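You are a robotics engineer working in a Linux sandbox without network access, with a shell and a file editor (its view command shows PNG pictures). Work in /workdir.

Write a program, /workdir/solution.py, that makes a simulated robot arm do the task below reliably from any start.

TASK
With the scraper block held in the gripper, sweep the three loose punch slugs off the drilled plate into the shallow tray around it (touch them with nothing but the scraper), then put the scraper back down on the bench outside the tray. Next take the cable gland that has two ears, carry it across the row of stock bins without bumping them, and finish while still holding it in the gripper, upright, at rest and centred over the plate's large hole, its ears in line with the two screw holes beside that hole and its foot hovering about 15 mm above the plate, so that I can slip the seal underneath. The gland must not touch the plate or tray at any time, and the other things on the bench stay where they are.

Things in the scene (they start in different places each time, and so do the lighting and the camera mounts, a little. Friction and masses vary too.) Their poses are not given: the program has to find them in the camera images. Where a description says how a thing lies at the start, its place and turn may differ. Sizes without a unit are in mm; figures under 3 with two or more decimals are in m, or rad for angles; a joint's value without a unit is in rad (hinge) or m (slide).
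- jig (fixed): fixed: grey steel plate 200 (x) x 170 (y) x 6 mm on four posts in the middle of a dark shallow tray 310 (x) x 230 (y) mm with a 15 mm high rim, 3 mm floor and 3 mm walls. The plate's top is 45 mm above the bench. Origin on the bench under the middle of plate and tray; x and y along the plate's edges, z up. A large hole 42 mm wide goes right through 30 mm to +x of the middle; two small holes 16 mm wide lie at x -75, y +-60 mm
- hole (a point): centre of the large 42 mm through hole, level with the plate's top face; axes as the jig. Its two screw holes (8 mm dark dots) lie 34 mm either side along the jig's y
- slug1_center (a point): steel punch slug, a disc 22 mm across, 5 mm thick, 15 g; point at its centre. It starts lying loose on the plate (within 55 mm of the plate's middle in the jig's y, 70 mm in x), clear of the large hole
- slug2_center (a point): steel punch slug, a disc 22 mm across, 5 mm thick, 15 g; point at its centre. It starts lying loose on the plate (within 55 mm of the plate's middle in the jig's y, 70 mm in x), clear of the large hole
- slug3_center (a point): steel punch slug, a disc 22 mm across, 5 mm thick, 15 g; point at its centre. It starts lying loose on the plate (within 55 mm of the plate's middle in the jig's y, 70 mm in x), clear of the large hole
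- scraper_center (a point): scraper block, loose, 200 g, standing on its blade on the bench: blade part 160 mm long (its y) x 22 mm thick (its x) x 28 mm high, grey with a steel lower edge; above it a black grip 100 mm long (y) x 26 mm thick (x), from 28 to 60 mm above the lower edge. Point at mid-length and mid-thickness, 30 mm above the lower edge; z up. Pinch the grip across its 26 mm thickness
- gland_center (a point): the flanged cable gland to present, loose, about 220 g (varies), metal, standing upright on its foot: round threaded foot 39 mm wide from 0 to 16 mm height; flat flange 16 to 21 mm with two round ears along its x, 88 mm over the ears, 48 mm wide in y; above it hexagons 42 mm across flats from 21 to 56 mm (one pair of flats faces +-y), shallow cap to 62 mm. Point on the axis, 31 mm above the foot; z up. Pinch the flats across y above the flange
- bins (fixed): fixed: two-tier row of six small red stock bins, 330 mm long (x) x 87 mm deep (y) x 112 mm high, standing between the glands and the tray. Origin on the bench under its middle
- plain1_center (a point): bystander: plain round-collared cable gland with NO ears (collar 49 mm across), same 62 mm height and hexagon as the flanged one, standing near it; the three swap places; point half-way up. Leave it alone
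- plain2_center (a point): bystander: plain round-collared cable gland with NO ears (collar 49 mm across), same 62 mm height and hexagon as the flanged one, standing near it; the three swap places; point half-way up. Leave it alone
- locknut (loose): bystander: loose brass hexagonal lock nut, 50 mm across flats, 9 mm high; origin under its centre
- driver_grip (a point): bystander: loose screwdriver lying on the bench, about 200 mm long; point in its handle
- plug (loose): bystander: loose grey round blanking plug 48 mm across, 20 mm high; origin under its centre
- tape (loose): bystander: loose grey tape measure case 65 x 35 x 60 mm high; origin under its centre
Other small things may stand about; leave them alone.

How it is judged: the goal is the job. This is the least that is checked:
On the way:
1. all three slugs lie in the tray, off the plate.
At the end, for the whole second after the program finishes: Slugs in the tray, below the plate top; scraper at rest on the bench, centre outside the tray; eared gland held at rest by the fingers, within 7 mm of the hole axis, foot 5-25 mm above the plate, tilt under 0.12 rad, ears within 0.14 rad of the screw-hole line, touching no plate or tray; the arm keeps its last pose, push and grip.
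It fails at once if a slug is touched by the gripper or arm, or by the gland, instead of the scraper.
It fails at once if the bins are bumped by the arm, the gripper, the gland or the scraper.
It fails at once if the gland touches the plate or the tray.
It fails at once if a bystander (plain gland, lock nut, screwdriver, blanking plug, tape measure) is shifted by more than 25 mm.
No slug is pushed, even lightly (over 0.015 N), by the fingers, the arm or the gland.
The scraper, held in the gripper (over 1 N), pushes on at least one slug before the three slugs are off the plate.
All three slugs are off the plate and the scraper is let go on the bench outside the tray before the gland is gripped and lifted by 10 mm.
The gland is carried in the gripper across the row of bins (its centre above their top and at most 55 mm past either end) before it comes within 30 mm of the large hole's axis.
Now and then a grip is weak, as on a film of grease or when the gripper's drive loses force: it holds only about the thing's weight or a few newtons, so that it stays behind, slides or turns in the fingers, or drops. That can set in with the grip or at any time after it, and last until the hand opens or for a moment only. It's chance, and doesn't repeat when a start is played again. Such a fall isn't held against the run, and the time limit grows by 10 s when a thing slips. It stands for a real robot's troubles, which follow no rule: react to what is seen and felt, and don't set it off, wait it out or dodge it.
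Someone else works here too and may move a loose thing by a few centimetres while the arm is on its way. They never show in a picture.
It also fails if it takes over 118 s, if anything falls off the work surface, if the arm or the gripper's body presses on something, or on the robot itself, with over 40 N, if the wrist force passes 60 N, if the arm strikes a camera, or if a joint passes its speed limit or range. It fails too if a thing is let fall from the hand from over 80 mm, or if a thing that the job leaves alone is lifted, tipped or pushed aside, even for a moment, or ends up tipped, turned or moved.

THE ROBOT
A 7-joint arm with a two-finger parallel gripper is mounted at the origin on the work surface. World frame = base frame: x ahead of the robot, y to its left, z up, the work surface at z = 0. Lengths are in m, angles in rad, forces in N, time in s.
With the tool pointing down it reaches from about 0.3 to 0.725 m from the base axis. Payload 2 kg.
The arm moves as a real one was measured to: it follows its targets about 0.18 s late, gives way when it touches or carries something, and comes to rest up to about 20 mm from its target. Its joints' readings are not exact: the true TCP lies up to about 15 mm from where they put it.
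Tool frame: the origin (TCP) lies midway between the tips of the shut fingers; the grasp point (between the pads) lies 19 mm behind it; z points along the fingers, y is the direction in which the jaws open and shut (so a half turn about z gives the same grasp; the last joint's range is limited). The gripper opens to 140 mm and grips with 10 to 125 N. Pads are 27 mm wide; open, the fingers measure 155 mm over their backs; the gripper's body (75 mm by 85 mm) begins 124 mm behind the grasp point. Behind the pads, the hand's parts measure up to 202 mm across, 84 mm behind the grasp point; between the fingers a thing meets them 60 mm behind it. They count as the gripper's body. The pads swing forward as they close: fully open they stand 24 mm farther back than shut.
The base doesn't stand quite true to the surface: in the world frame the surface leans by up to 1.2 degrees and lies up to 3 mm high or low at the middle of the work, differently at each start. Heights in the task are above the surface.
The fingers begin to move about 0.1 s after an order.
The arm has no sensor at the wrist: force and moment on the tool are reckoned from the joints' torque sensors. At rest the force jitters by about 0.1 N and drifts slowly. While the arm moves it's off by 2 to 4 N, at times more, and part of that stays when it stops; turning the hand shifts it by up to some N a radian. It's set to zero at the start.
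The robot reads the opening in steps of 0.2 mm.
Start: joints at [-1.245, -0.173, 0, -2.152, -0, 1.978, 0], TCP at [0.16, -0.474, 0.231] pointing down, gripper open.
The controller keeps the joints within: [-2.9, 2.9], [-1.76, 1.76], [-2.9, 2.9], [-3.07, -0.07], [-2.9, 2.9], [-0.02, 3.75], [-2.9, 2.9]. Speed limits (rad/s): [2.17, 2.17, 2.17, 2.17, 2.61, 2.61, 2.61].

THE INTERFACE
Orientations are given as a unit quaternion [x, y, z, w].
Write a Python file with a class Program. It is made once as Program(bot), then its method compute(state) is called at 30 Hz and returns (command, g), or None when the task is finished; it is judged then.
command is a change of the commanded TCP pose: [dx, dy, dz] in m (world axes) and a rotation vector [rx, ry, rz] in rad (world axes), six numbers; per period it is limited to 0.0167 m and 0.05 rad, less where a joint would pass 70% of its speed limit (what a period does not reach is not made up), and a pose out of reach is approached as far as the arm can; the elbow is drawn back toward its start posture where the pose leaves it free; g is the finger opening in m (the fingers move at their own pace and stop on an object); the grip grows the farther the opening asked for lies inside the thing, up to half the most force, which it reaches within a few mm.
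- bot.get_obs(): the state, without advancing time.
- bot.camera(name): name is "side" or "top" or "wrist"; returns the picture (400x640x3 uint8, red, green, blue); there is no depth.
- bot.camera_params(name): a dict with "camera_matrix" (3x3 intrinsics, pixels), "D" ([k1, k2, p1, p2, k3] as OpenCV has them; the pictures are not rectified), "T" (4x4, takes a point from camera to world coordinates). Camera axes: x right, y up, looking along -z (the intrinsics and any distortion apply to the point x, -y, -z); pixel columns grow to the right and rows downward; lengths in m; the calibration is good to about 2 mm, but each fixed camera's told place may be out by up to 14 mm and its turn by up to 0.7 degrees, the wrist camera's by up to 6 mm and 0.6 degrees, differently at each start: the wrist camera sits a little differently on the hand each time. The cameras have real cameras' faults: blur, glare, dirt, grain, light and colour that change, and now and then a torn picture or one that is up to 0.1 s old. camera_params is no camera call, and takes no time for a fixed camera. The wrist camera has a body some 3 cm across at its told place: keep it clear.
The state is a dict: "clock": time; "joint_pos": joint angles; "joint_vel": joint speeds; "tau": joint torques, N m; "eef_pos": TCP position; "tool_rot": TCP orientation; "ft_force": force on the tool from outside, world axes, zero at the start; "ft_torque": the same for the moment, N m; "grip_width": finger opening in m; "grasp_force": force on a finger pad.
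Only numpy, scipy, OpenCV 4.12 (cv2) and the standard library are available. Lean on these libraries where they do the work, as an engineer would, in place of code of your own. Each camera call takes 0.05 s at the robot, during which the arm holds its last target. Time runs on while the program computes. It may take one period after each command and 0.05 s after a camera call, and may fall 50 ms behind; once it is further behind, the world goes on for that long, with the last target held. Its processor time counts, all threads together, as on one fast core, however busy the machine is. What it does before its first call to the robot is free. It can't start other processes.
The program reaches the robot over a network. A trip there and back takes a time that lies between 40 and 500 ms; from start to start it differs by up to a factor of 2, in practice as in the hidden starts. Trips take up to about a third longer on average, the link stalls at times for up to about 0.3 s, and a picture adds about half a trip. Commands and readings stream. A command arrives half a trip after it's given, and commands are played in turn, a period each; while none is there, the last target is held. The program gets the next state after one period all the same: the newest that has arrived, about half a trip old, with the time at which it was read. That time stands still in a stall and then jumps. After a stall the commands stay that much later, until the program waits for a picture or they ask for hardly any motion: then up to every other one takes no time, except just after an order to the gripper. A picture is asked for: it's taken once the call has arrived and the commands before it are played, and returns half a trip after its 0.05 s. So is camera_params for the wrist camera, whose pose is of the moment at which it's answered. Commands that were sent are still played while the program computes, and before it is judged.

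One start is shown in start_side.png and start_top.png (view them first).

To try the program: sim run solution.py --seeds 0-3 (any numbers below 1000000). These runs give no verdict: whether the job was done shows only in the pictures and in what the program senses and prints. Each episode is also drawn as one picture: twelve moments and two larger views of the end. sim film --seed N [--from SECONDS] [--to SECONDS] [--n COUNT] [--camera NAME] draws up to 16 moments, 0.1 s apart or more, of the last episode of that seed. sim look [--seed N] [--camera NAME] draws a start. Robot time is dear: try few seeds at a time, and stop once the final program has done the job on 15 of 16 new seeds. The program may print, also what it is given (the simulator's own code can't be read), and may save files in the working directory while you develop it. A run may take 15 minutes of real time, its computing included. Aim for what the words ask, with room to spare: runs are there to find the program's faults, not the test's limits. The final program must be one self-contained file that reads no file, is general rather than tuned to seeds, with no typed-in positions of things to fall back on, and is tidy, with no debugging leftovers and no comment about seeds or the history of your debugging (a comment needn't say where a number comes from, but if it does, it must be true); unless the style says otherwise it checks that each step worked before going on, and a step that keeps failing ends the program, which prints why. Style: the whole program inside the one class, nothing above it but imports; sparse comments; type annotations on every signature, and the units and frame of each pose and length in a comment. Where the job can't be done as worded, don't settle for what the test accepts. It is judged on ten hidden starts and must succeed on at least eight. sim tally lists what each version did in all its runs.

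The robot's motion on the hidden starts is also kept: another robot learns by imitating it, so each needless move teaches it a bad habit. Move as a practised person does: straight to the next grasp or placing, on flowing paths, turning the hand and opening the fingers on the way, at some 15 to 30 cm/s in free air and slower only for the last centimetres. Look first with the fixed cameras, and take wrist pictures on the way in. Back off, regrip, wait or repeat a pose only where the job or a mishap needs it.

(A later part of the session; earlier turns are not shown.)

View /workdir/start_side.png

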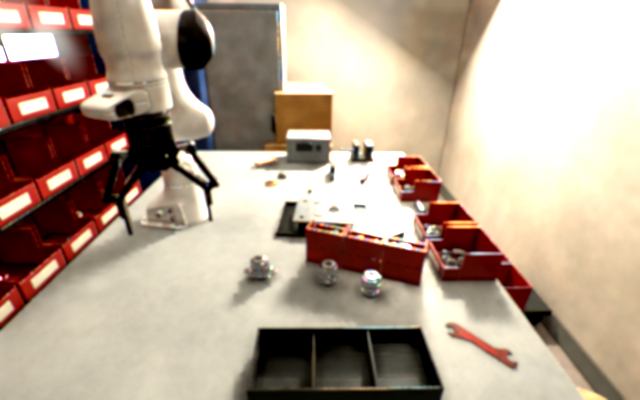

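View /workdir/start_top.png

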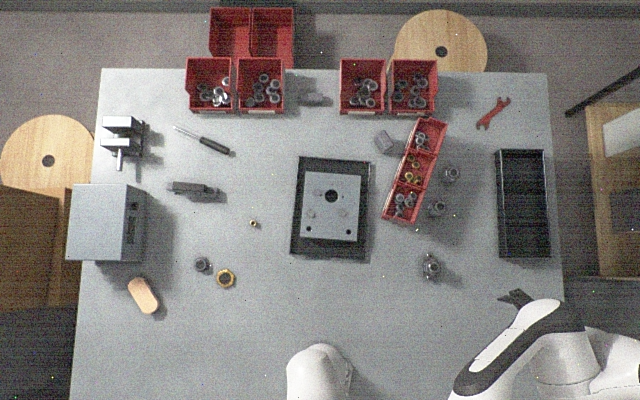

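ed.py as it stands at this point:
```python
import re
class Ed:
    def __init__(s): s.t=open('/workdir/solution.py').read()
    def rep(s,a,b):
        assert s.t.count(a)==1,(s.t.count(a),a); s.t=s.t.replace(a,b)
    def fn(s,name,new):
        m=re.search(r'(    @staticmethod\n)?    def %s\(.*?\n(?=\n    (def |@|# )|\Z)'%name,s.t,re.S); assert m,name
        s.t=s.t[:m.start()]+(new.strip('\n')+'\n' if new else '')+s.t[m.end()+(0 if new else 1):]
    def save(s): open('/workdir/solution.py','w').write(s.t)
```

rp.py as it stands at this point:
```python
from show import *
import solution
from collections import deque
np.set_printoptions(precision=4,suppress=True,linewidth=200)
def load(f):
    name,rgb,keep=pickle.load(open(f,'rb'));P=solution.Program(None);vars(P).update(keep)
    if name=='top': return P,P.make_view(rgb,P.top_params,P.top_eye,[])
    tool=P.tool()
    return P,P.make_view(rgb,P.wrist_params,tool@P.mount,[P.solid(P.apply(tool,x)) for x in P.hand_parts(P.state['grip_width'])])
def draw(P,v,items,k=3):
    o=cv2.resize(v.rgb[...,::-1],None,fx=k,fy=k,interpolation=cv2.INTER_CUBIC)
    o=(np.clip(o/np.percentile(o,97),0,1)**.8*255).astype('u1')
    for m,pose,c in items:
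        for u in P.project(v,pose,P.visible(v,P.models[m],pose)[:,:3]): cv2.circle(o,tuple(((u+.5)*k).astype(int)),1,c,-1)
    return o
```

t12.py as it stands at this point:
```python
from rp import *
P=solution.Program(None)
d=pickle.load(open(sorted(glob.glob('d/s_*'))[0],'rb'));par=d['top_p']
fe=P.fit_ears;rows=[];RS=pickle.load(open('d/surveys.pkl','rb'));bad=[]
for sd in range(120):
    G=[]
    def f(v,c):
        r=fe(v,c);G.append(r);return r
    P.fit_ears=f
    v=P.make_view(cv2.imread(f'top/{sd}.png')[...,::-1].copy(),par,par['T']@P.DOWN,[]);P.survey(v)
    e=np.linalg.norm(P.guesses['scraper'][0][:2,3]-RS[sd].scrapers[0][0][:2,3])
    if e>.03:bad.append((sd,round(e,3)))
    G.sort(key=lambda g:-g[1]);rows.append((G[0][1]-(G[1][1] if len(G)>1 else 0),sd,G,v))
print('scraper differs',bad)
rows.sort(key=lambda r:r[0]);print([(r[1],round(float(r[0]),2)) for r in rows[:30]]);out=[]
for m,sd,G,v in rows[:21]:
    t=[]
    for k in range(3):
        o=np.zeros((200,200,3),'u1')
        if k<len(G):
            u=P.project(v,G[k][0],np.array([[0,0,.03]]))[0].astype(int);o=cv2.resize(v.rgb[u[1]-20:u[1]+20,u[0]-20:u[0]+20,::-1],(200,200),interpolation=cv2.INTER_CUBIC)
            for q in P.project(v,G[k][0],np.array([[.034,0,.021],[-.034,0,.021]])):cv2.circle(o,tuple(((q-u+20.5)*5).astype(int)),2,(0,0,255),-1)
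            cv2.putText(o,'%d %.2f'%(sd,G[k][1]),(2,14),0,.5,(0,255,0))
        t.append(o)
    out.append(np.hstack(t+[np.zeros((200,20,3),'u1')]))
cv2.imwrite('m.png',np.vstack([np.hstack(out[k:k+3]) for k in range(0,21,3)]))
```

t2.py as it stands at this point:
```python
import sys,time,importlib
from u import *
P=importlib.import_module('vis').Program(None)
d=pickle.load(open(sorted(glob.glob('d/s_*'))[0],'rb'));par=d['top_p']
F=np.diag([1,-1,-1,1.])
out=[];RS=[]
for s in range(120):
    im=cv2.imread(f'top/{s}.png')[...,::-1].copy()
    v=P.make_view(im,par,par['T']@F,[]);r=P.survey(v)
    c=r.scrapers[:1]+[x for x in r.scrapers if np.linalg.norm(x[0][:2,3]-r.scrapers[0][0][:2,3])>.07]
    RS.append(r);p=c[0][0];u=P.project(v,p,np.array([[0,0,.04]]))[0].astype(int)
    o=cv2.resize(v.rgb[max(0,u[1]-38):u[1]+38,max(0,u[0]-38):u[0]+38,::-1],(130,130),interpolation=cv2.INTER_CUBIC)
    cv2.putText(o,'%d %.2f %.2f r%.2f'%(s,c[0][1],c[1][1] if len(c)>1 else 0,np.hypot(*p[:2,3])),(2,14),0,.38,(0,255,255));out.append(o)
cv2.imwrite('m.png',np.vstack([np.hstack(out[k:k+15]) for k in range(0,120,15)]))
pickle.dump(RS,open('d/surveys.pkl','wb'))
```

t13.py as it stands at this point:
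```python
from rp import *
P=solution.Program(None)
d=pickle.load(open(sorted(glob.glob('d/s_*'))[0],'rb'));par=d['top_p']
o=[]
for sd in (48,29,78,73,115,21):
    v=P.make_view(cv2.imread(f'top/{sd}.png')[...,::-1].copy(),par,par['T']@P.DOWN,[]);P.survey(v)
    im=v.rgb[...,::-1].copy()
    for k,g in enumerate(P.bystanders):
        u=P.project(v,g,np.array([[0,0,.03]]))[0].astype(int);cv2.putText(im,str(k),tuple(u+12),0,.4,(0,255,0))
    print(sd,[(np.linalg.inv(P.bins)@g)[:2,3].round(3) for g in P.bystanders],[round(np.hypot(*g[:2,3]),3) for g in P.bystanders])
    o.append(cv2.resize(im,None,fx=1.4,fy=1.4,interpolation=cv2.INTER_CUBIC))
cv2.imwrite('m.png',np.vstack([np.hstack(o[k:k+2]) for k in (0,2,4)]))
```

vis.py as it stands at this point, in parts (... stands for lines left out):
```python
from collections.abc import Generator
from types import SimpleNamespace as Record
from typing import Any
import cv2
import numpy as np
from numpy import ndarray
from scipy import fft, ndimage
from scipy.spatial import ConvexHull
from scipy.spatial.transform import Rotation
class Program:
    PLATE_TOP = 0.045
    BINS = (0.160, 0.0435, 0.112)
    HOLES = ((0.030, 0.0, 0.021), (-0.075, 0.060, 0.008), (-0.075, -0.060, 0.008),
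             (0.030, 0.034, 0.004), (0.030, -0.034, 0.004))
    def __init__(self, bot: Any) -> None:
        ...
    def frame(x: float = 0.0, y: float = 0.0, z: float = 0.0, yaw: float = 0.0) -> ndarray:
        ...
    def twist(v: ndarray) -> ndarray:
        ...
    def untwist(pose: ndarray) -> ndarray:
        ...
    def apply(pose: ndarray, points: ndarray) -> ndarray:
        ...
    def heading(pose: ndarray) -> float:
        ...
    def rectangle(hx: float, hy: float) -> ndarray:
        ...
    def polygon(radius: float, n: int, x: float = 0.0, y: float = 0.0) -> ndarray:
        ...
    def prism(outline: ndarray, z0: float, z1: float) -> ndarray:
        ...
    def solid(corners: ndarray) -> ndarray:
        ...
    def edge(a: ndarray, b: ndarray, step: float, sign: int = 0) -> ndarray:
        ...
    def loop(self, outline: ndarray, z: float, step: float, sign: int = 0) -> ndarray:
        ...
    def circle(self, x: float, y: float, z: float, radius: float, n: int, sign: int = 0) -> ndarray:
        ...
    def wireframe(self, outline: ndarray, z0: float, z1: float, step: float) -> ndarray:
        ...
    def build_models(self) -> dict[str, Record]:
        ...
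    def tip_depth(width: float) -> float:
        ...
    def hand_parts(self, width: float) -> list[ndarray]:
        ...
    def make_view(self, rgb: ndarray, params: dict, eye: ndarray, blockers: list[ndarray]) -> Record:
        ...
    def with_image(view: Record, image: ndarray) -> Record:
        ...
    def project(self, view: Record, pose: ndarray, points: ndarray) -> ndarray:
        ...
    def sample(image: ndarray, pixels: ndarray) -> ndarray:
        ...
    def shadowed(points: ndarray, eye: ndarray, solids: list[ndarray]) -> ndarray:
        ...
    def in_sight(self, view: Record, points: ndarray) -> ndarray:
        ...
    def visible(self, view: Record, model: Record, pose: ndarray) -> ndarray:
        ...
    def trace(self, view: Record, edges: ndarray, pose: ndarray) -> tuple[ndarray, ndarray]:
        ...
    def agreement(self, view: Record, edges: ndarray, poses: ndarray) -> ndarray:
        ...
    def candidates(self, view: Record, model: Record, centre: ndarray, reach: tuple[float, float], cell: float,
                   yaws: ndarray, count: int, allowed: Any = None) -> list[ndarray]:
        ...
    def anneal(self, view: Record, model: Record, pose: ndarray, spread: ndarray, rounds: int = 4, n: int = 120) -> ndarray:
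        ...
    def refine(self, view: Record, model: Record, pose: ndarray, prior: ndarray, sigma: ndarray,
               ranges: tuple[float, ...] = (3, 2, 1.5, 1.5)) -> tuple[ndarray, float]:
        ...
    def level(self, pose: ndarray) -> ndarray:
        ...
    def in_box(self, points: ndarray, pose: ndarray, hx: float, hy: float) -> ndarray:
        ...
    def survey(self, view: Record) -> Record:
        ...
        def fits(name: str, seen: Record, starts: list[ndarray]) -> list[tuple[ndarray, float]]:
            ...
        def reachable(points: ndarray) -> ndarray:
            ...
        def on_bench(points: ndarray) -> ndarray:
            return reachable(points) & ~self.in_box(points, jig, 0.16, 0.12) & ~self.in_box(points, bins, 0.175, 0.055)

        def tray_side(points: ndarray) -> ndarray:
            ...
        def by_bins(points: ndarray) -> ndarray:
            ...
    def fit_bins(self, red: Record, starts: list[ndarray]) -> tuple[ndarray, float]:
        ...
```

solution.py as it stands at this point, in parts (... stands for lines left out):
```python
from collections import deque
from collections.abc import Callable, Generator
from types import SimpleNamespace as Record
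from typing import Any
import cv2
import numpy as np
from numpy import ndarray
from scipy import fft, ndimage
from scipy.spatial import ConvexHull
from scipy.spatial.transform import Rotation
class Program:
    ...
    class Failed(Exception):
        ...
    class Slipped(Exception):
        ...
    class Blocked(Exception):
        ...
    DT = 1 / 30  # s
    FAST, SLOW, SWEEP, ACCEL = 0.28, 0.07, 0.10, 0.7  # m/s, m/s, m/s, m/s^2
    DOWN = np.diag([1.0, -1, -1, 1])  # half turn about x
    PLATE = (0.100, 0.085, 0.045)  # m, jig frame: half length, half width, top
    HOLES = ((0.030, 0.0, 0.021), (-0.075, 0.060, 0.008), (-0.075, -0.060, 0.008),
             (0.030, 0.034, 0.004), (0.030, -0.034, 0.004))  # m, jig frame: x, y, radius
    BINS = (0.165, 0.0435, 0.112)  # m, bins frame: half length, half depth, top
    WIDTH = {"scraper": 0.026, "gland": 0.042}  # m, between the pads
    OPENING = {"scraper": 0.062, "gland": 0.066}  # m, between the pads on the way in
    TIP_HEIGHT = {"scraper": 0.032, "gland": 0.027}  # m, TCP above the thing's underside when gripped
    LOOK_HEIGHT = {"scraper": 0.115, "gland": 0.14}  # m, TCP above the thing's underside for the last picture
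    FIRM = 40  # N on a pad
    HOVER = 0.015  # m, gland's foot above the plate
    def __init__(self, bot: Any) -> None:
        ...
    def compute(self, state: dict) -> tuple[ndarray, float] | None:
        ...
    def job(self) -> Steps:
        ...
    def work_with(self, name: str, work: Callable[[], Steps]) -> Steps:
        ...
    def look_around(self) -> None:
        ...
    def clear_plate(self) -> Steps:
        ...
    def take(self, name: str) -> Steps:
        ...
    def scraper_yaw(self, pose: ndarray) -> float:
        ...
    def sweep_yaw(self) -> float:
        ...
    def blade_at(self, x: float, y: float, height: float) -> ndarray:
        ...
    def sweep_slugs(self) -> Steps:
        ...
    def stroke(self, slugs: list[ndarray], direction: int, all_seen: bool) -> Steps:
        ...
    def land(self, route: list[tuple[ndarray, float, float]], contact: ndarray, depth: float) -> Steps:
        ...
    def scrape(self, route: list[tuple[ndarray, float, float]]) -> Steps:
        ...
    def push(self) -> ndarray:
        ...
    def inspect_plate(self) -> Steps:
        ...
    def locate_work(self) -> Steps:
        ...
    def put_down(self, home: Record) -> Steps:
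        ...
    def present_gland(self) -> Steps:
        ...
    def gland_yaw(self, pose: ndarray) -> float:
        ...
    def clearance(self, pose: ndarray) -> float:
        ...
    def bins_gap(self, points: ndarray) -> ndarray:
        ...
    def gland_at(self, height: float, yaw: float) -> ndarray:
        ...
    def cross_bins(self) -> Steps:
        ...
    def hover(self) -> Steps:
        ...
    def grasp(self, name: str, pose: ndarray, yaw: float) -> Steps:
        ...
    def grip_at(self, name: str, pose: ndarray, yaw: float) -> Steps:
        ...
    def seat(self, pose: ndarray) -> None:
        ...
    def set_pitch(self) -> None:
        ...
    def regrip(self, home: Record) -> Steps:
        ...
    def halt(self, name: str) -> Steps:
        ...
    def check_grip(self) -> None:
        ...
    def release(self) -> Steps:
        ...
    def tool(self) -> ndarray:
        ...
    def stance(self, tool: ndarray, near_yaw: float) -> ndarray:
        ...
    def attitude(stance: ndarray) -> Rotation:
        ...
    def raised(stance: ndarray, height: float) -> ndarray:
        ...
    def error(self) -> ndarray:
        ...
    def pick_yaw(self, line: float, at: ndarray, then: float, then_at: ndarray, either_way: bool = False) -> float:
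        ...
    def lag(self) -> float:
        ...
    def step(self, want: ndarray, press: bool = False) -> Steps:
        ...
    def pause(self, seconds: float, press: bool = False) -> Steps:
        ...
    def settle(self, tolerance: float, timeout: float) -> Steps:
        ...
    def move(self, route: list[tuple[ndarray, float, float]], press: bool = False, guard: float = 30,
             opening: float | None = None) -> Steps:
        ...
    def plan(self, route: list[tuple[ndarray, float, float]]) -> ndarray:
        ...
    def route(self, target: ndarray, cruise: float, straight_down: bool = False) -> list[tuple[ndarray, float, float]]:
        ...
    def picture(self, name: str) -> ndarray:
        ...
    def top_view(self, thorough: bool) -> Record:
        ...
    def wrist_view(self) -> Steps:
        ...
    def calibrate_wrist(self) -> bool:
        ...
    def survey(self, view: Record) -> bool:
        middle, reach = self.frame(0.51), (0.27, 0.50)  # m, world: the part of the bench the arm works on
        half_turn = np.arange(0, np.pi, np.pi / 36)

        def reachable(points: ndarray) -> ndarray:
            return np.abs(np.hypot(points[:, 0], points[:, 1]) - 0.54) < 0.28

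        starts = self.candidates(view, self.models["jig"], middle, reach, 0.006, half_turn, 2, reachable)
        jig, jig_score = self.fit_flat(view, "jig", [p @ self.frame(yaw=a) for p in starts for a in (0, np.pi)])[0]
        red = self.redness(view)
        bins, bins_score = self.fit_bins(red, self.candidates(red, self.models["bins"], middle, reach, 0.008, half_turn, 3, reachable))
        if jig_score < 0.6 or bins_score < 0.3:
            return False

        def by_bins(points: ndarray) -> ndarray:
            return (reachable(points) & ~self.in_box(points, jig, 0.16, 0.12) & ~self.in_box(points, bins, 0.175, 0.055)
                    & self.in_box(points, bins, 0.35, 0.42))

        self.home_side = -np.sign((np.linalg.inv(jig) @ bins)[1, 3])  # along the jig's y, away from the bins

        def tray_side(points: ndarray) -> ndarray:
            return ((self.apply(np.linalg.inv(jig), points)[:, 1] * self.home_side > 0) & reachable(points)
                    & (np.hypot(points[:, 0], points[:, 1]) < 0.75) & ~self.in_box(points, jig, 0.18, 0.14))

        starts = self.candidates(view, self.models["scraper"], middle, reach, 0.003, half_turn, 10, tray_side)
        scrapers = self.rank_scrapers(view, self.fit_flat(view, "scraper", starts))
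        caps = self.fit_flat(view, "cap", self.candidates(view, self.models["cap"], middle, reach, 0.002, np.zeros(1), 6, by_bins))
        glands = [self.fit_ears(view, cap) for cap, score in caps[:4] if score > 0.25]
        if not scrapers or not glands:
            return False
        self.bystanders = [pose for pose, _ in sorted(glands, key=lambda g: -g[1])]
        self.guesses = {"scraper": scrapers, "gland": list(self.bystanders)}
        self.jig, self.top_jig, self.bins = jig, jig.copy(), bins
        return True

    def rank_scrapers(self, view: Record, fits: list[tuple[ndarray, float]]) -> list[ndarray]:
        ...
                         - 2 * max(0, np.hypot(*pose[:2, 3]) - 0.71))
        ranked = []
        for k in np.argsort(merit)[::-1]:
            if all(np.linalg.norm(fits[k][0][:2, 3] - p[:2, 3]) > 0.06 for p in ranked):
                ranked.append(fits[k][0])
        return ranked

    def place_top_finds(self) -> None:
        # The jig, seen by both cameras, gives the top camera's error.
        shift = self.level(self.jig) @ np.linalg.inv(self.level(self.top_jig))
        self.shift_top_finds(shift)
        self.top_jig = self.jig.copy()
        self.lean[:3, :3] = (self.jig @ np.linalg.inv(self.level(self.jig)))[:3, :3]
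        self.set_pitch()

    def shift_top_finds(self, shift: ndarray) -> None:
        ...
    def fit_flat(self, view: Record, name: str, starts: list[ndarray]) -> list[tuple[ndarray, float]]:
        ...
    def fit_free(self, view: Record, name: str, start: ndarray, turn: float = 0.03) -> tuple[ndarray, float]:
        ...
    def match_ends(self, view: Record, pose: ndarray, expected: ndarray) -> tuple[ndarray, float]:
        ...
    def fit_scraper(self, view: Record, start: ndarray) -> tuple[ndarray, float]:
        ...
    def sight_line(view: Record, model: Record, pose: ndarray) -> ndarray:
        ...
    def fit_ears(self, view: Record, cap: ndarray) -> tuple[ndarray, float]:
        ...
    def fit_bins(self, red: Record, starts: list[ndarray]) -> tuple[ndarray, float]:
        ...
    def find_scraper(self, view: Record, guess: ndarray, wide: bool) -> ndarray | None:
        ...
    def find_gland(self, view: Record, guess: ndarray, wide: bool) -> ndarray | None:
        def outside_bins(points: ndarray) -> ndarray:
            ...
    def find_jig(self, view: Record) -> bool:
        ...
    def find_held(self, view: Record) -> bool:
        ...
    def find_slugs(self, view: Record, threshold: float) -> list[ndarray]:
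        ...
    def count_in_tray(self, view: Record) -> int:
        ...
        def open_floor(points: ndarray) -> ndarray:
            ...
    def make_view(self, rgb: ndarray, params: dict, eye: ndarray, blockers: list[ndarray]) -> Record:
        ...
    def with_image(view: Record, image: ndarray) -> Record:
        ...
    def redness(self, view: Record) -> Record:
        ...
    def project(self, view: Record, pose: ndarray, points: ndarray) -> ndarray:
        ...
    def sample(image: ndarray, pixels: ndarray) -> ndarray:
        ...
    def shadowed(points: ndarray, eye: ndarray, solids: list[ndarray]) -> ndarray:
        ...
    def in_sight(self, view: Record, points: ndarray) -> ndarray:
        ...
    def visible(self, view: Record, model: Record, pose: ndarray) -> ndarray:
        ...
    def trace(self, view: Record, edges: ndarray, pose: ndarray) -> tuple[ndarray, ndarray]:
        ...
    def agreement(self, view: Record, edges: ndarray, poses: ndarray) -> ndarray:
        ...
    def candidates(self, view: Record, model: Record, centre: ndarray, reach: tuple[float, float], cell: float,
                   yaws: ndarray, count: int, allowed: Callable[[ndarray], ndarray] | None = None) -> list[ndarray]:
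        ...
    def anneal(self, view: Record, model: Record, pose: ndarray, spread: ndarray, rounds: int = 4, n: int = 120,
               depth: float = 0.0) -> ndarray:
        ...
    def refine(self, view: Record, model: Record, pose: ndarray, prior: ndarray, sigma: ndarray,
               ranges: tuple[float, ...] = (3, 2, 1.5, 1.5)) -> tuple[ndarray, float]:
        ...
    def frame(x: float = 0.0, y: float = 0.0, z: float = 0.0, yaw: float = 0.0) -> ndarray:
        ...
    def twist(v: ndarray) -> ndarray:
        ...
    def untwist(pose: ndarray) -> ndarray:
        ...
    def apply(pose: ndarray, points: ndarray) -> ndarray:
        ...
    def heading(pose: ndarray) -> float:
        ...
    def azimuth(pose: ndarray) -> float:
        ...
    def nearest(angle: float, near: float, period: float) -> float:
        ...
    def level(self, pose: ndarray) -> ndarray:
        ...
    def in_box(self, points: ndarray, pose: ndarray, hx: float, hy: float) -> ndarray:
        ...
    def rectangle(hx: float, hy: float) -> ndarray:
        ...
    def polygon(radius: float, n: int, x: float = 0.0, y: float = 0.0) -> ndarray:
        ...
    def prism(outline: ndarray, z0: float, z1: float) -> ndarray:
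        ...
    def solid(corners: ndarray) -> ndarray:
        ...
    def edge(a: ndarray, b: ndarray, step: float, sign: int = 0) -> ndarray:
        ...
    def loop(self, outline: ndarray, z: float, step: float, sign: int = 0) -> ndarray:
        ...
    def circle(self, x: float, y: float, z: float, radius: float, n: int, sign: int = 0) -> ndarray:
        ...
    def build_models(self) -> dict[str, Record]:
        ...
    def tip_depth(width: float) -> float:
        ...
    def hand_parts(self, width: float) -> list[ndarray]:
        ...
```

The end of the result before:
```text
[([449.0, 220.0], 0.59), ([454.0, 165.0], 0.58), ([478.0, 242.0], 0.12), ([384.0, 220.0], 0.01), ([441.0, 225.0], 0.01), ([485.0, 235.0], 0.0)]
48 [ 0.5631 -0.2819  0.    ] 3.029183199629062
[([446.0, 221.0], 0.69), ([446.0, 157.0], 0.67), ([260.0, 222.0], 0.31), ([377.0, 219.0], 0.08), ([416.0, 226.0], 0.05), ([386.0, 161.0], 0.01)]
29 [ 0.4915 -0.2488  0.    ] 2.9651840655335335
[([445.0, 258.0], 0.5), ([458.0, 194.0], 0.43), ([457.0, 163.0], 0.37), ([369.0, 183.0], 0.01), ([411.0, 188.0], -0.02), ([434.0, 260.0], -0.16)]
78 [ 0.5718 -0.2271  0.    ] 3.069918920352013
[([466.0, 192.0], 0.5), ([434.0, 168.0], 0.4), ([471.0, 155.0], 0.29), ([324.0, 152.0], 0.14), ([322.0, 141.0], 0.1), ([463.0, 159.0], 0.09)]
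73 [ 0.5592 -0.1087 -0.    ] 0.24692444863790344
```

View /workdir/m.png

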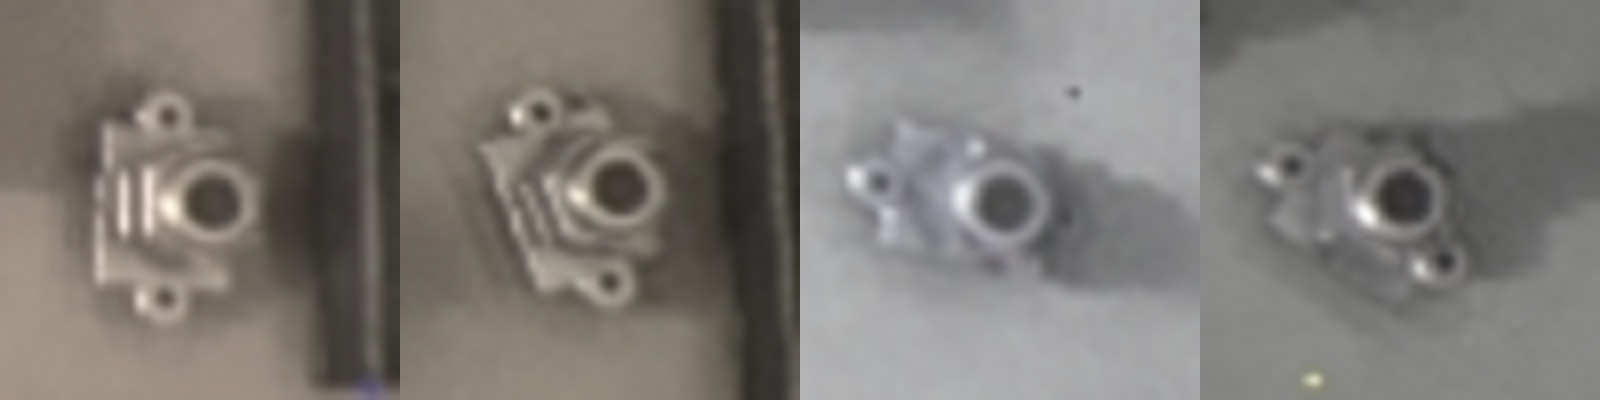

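```bash
cd /workdir && python3 - <<'E'
from ed import Ed
e=Ed()
e.rep('middle, reach = self.frame(0.51), (0.27, 0.50)','middle, reach = self.frame(0.51), (0.27, 0.60)')
e.save()
E
cat > t15.py <<'E'
from rp import *
import time
P=solution.Program(None)
d=pickle.load(open(sorted(glob.glob('d/s_*'))[0],'rb'));par=d['top_p']
fe=P.fit_ears;R=[];RS=pickle.load(open('d/surveys.pkl','rb'));bad=[]
for sd in range(120):
    G=[]
    def f(v,c):
        r=fe(v,c);G.append((c,*r));return r
    P.fit_ears=f
    v=P.make_view(cv2.imread(f'top/{sd}.png')[...,::-1].copy(),par,par['T']@P.DOWN,[]);t=time.time();ok=P.survey(v);t=time.time()-t
    e=np.linalg.norm(P.guesses['scraper'][0][:2,3]-RS[sd].scrapers[0][0][:2,3])
    if e>.03 or not ok:bad.append((sd,ok,round(e,3)))
    R.append((G,P.jig,P.bins,P.guesses['scraper']))
print(bad,t,[(k,len(r[0])) for k,r in enumerate(R) if len(r[0])!=3])
g=np.array([x[0][:2,3] for r in R for x in r[0]]);print(g.min(0),g.max(0))
g=np.array([r[3][0][:2,3] for r in R]);print(np.percentile(g,[0,3,97,100],axis=0))
pickle.dump(R,open('d/caps.pkl','wb'))
E
OMP_NUM_THREADS=1 python3 t15.py
```

```text
[(3, True, np.float64(0.031)), (4, True, np.float64(0.315)), (9, True, np.float64(0.035)), (13, True, np.float64(0.238)), (20, True, np.float64(0.033)), (28, True, np.float64(0.043)), (37, True, np.float64(0.137)), (54, True, np.float64(0.061)), (55, True, np.float64(0.031)), (56, True, np.float64(0.243)), (74, True, np.float64(0.297)), (88, True, np.float64(0.392)), (89, True, np.float64(0.262)), (90, True, np.float64(0.049)), (91, True, np.float64(0.044)), (106, True, np.float64(0.256)), (117, True, np.float64(0.037))] 0.516761064529419 [(5, 2), (13, 2), (29, 4), (52, 2), (72, 4), (88, 2)]
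[ 0.2875 -0.5199] [0.734  0.3102]
[[0.3448 0.2025]
 [0.3707 0.2248]
 [0.6171 0.509 ]
 [0.6836 0.5576]]
```

```bash
cd /workdir && cat > t16.py <<'E'
from rp import *
P=solution.Program(None)
d=pickle.load(open(sorted(glob.glob('d/s_*'))[0],'rb'));par=d['top_p']
R=pickle.load(open('d/caps.pkl','rb'));RS=pickle.load(open('d/surveys.pkl','rb'));o=[]
print(np.percentile([r.scrapers[0][0][:2,3] for r in RS],[0,3,10,90,97,100],axis=0))
for sd in map(int,sys.argv[1:]):
    v=P.make_view(cv2.imread(f'top/{sd}.png')[...,::-1].copy(),par,par['T']@P.DOWN,[])
    im=cv2.resize(v.rgb[...,::-1],None,fx=1.5,fy=1.5,interpolation=cv2.INTER_CUBIC)
    for k,g in enumerate(R[sd][3][:3]):
        u=(P.project(v,g,np.array([[0,-.08,.03],[0,.08,.03]]))*1.5).astype(int);cv2.line(im,u[0],u[1],[(0,255,0),(0,255,255),(0,0,255)][k])
    for c,g,s in R[sd][0]:
        u=(P.project(v,g,np.array([[0,0,.03]]))[0]*1.5).astype(int);cv2.putText(im,'%.2f'%s,tuple(u+12),0,.4,(0,255,0))
    im=im[100:480,100:850];cv2.putText(im,str(sd),(5,20),0,.7,(0,255,0),2);o.append(im)
while len(o)%3:o.append(o[0]*0)
cv2.imwrite('m.png',np.vstack([np.hstack(o[k:k+3]) for k in range(0,len(o),3)]))
E
OMP_NUM_THREADS=1 python3 t16.py 4 13 37 56 74 88 89 106 77 5 52 72
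```

View /workdir/m.png

```text
[[0.346  0.2195]
 [0.3817 0.2407]
 [0.4052 0.2757]
 [0.5957 0.4297]
 [0.6194 0.4506]
 [0.6566 0.4857]]
```

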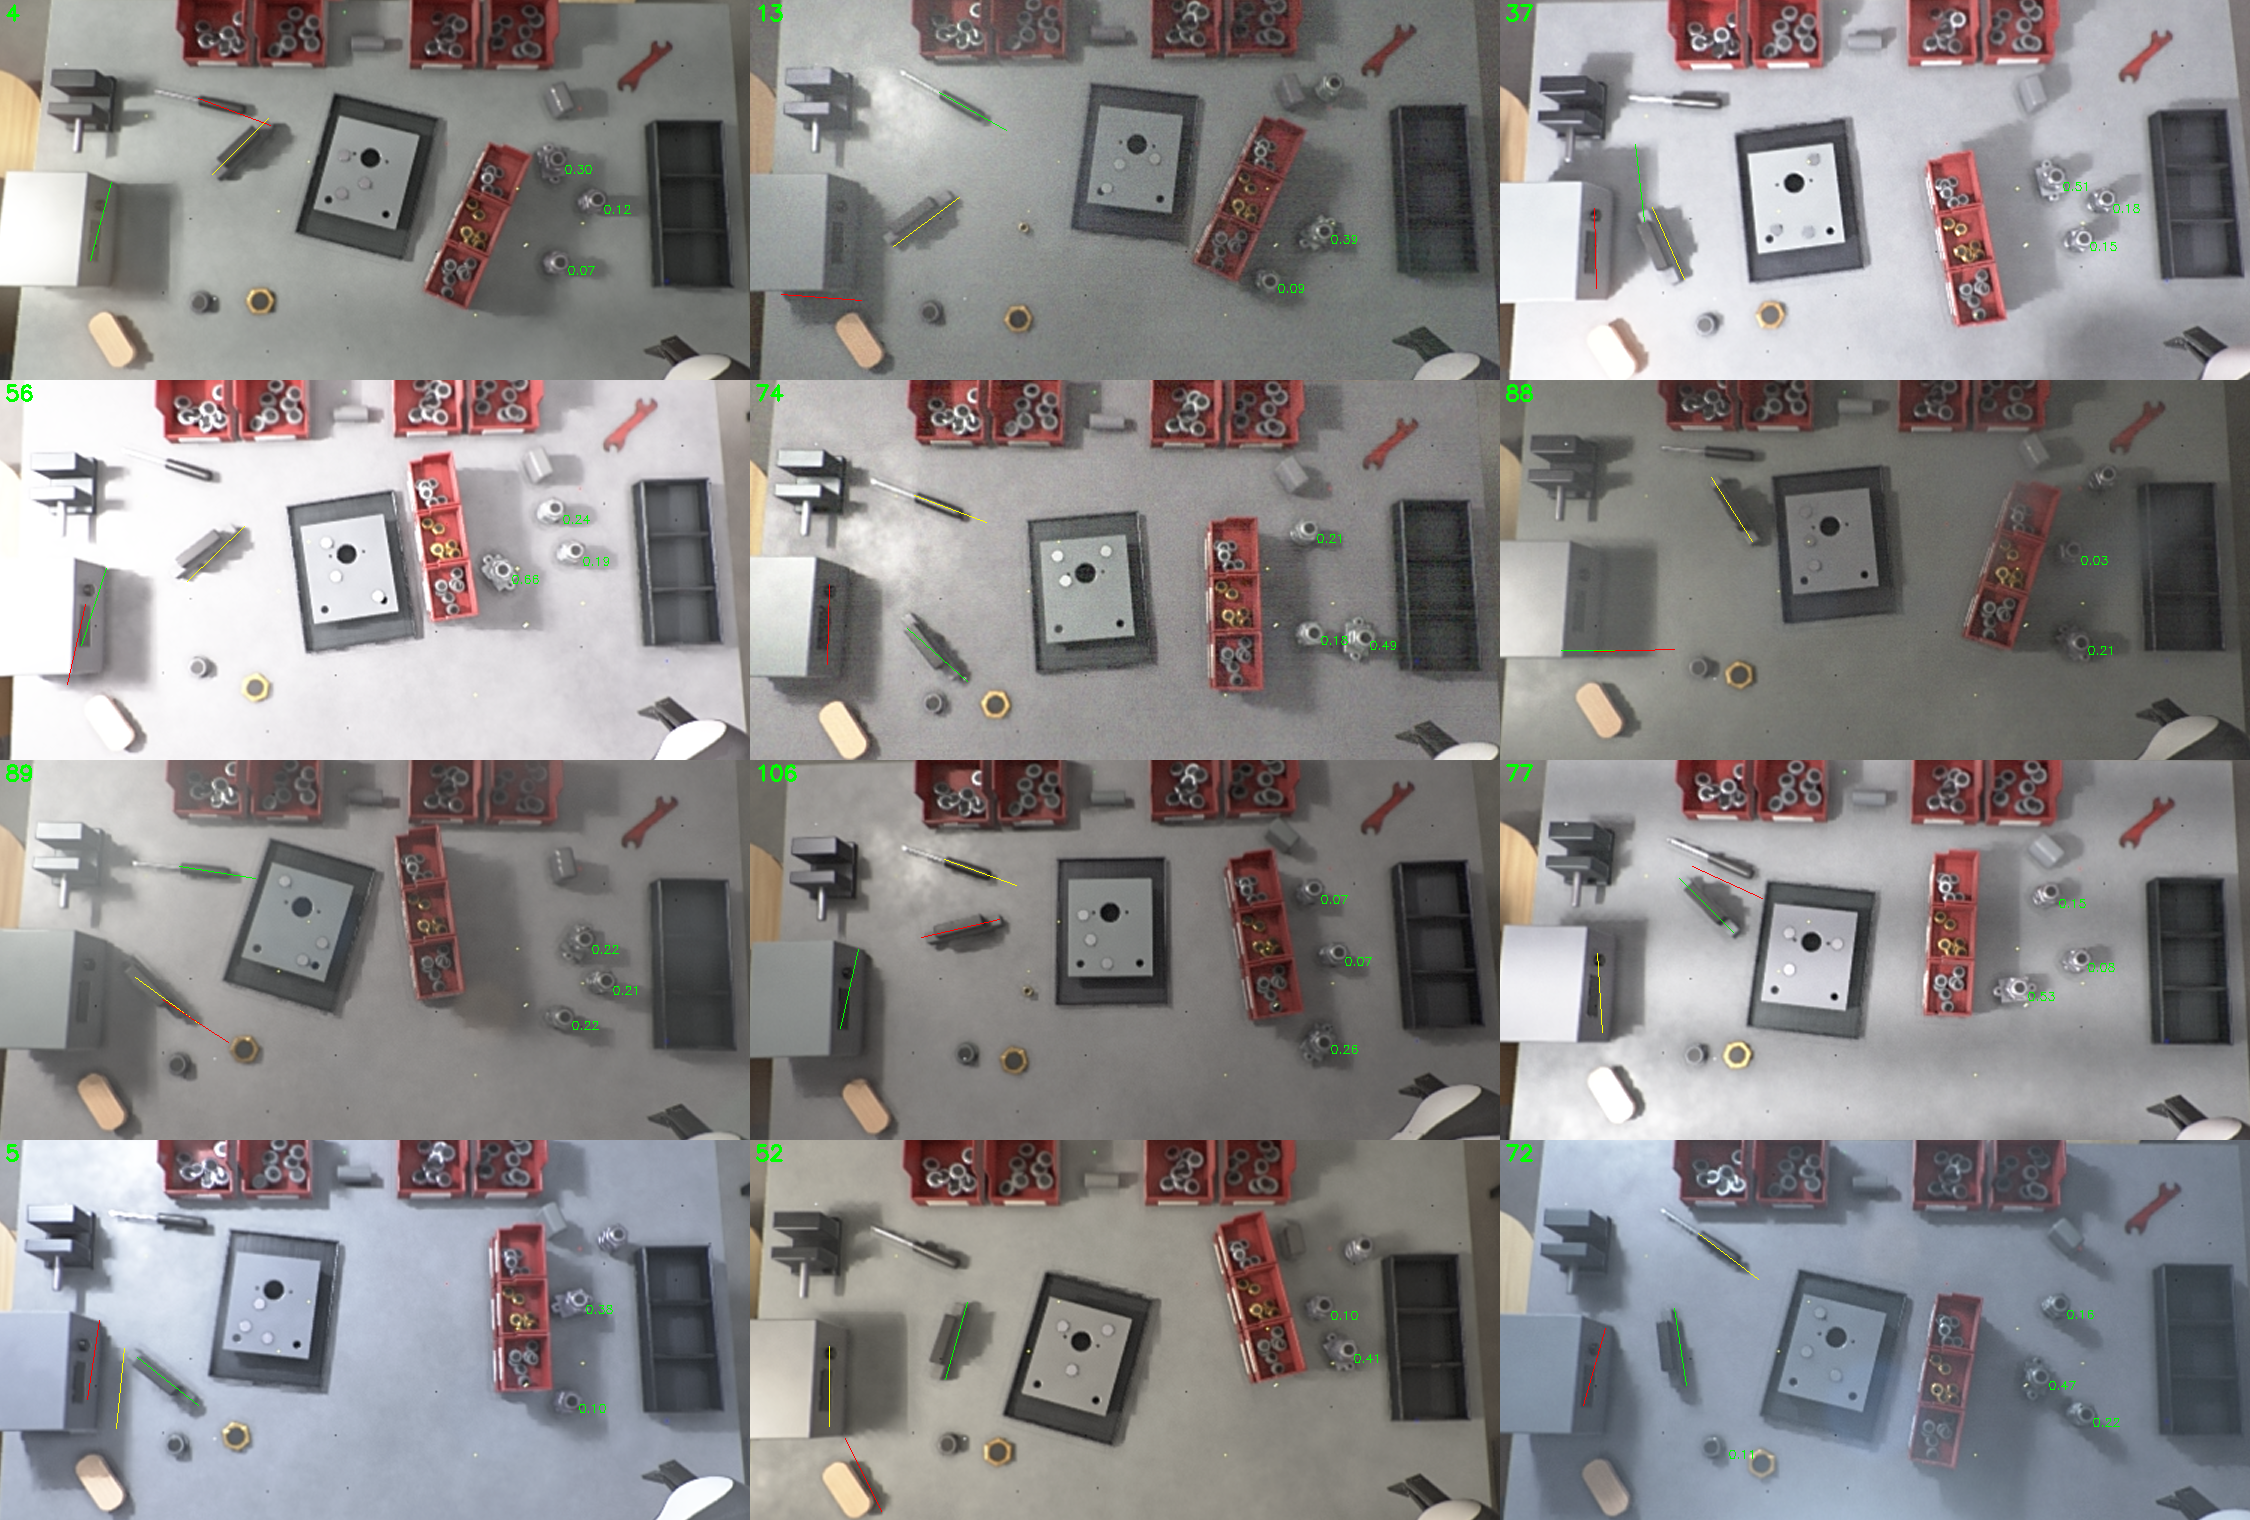

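```bash
cd /workdir && python3 - <<'E'
from ed import Ed
e=Ed()
e.rep('middle, reach = self.frame(0.51), (0.27, 0.60)','middle, reach = self.frame(0.51), (0.27, 0.50)')
e.rep('''            return (reachable(points) & ~self.in_box(points, jig, 0.16, 0.12) & ~self.in_box(points, bins, 0.175, 0.055)
                    & self.in_box(points, bins, 0.35, 0.42))
''','''            return reachable(points) & ~self.in_box(points, jig, 0.16, 0.12) & ~self.in_box(points, bins, 0.175, 0.055)
''')
e.rep('''        caps = self.fit_flat(view, "cap", self.candidates(view, self.models["cap"], middle, reach, 0.002, np.zeros(1), 6, by_bins))
''','''        starts = self.candidates(view, self.models["cap"], self.level(bins), (0.35, 0.42), 0.002, np.zeros(1), 6, by_bins)
        caps = self.fit_flat(view, "cap", starts)
''')
e.save()
E
OMP_NUM_THREADS=1 python3 t15.py
cat > t17.py <<'E'
from rp import *
P=solution.Program(None)
d=pickle.load(open(sorted(glob.glob('d/s_*'))[0],'rb'));par=d['top_p']
R=pickle.load(open('d/caps.pkl','rb'))
from types import SimpleNamespace as Rec
ears=P.models['ears'];E=ears.edges
hole=E[:,6]!=0; ring=(~hole)&(np.abs(E[:,0])>0.0281); fl=~hole&~ring
sh=np.array([(x,y,0,0,0,0) for x in (-.002,-.001,0,.001,.002) for y in (-.002,-.001,0,.001,.002)])
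out=[]
for sd in range(120):
    v=P.make_view(cv2.imread(f'top/{sd}.png')[...,::-1].copy(),par,par['T']@P.DOWN,[]);row=[]
    for c,g,s in R[sd][0]:
        best=[]
        for a in np.arange(0,np.pi,np.pi/30):
            p=c@P.frame(yaw=a);V=P.visible(v,ears,p);ps=p@P.twist(sh)
            h=V[:,6]!=0; r=(~h)&(np.abs(V[:,0])>0.0281); f=~h&~r
            hs=[P.agreement(v,V[h&(V[:,0]*k>0)],ps) if (h&(V[:,0]*k>0)).sum()>8 else None for k in (-1,1)]
            hs=[x.max() for x in hs if x is not None]
            F=P.agreement(v,V[f],ps).max(); Rr=P.agreement(v,V[r],ps).max()
            best.append((np.mean(hs) if hs else 0,Rr,F,a))
        row.append((s,np.array(best),np.hypot(*g[:2,3]),P.heading(np.linalg.inv(c)@g)))
    out.append(row)
pickle.dump(out,open('d/ears.pkl','wb'))
E
OMP_NUM_THREADS=1 python3 t17.py; cat > t18.py <<'E'
import pickle,numpy as np
O=pickle.load(open('d/ears.pkl','rb'))
def sc(w,k): return [[k*s+(b[:,:3]@w).max() for s,b,r,_ in row] for row in O]
ref=[np.argmax([x-2*max(0,g[2]-.72) for x,g in zip(r,row)]) for r,row in zip(sc(np.array([.4,.2,.4]),.5),O)]
for w,k in (((0,0,0),1),((1,0,0),0),((0,1,0),0),((0,0,1),0),((.4,.2,.4),0),((.5,0,.5),0),((.6,.1,.3),0),((.2,.1,.2),.5)):
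    S=sc(np.array(w),k);m=np.array([r[i]-max(np.delete(r,i)) for r,i in zip(S,ref)]);print(w,k,np.round(m.mean()/m.std(),2),[(int(i),round(float(m[i]),2)) for i in np.argsort(m)[:8]])
print(max(O[i][ref[i]][2] for i in range(120)))
E
python3 t18.py
```

```text
[(9, True, np.float64(0.035)), (13, True, np.float64(0.238)), (14, True, np.float64(0.036)), (20, True, np.float64(0.034)), (46, True, np.float64(0.039)), (54, True, np.float64(0.067)), (74, True, np.float64(0.296)), (77, True, np.float64(0.216)), (89, True, np.float64(0.261)), (91, True, np.float64(0.044)), (106, True, np.float64(0.033)), (117, True, np.float64(0.037))] 0.5576229095458984 [(1, 4), (2, 4), (4, 4), (5, 2), (8, 4), (9, 4), (11, 4), (12, 4), (13, 2), (15, 4), (21, 4), (28, 4), (29, 4), (30, 4), (31, 4), (39, 4), (40, 4), (44, 4), (51, 4), (52, 4), (58, 4), (61, 4), (68, 4), (72, 4), (75, 4), (77, 4), (85, 4), (86, 4), (88, 2), (89, 4), (90, 4), (93, 4), (96, 4), (102, 4), (108, 4), (111, 4), (113, 4), (117, 4)]
[ 0.2875 -0.5196] [0.8164 0.16  ]
[[0.345  0.207 ]
 [0.3704 0.2247]
 [0.6328 0.4505]
 [0.6836 0.4867]]
(0, 0, 0) 1 1.64 [(39, -0.1), (21, -0.08), (78, -0.04), (73, -0.03), (51, -0.02), (115, -0.01), (89, 0.01), (69, 0.01)]
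(1, 0, 0) 0 2.72 [(39, -0.34), (51, 0.04), (65, 0.07), (31, 0.09), (87, 0.15), (102, 0.19), (103, 0.19), (89, 0.2)]
(0, 1, 0) 0 1.47 [(39, -0.18), (2, -0.07), (117, -0.06), (73, -0.05), (111, -0.05), (21, -0.05), (86, -0.04), (113, -0.04)]
(0, 0, 1) 0 0.77 [(14, -0.21), (17, -0.14), (72, -0.14), (76, -0.13), (21, -0.11), (35, -0.1), (115, -0.08), (64, -0.08)]
(0.4, 0.2, 0.4) 0 2.63 [(39, -0.12), (89, 0.08), (69, 0.09), (51, 0.1), (115, 0.1), (31, 0.1), (99, 0.1), (78, 0.11)]
(0.5, 0, 0.5) 0 2.64 [(39, -0.12), (89, 0.07), (115, 0.1), (31, 0.1), (69, 0.1), (72, 0.12), (14, 0.12), (99, 0.13)]
(0.6, 0.1, 0.3) 0 2.98 [(39, -0.18), (51, 0.11), (31, 0.11), (89, 0.11), (65, 0.13), (69, 0.14), (87, 0.17), (115, 0.17)]
(0.2, 0.1, 0.2) 0.5 2.18 [(39, -0.11), (21, 0.02), (51, 0.04), (73, 0.04), (115, 0.04), (89, 0.04), (78, 0.05), (69, 0.05)]
0.737508797161507
```

```bash
cd /workdir && python3 - <<'E'
from ed import Ed
e=Ed()
e.rep('''        starts = self.candidates(view, self.models["cap"], self.level(bins), (0.35, 0.42), 0.002, np.zeros(1), 6, by_bins)
        caps = self.fit_flat(view, "cap", starts)
        glands = [self.fit_ears(view, cap) for cap, score in caps[:4] if score > 0.25]
''','''        starts = self.candidates(view, self.models["cap"], middle, (reach[0], 0.6), 0.002, np.zeros(1), 6, by_bins)
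        glands = [self.rate_ears(view, cap) for cap, score in self.fit_flat(view, "cap", starts)[:4] if score > 0.25]
''')
e.rep('''            return reachable(points) & ~self.in_box(points, jig, 0.16, 0.12) & ~self.in_box(points, bins, 0.175, 0.055)
''','''            return (reachable(points) & ~self.in_box(points, jig, 0.16, 0.12) & ~self.in_box(points, bins, 0.175, 0.055)
                    & self.in_box(points, bins, 0.35, 0.42))
''')
e.rep('''    def place_top_finds(self)''','''    def rate_ears(self, view: Record, cap: ndarray) -> tuple[ndarray, float]:
        # From afar the dark holes in the ears tell the flanged gland best.
        steps = np.linspace(-0.002, 0.002, 5)  # m
        nudges = np.array([self.frame(x, y) for x in steps for y in steps])
        ratings = []
        for yaw in np.arange(0, np.pi, np.pi / 30):
            pose = cap @ self.frame(yaw=yaw)
            edges = self.visible(view, self.models["ears"], pose)
            holes = [edges[edges[:, 6] * edges[:, 0] * side > 0] for side in (-1, 1)]
            holes = [self.agreement(view, hole, pose @ nudges).max() for hole in holes if len(hole) > 8]
            outline = self.agreement(view, edges[edges[:, 6] == 0], pose @ nudges).max()
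            ratings.append((pose, 0.6 * np.mean(holes or [0]) + 0.4 * outline - 2 * max(0, np.hypot(*cap[:2, 3]) - 0.73)))
        return max(ratings, key=lambda r: r[1])

    def place_top_finds(self)''')
e.save()
E
sed -i 's/fe=P.fit_ears/fe=P.rate_ears/; s/P.fit_ears=f/P.rate_ears=f/' t12.py; OMP_NUM_THREADS=1 python3 t12.py
```

View /workdir/m.png

```text
scraper differs [(9, np.float64(0.035)), (13, np.float64(0.238)), (14, np.float64(0.035)), (20, np.float64(0.034)), (54, np.float64(0.066)), (55, np.float64(0.031)), (74, np.float64(0.295)), (77, np.float64(0.215)), (89, np.float64(0.262)), (91, np.float64(0.044)), (106, np.float64(0.036)), (117, np.float64(0.037))]
[(89, 0.1), (65, 0.13), (25, 0.15), (116, 0.15), (115, 0.17), (99, 0.18), (78, 0.18), (87, 0.19), (76, 0.2), (31, 0.22), (81, 0.22), (51, 0.22), (69, 0.22), (103, 0.22), (60, 0.22), (83, 0.23), (73, 0.24), (2, 0.25), (110, 0.26), (23, 0.26), (105, 0.26), (40, 0.27), (7, 0.27), (59, 0.27), (86, 0.28), (70, 0.28), (34, 0.28), (19, 0.28), (4, 0.29), (88, 0.29)]
```

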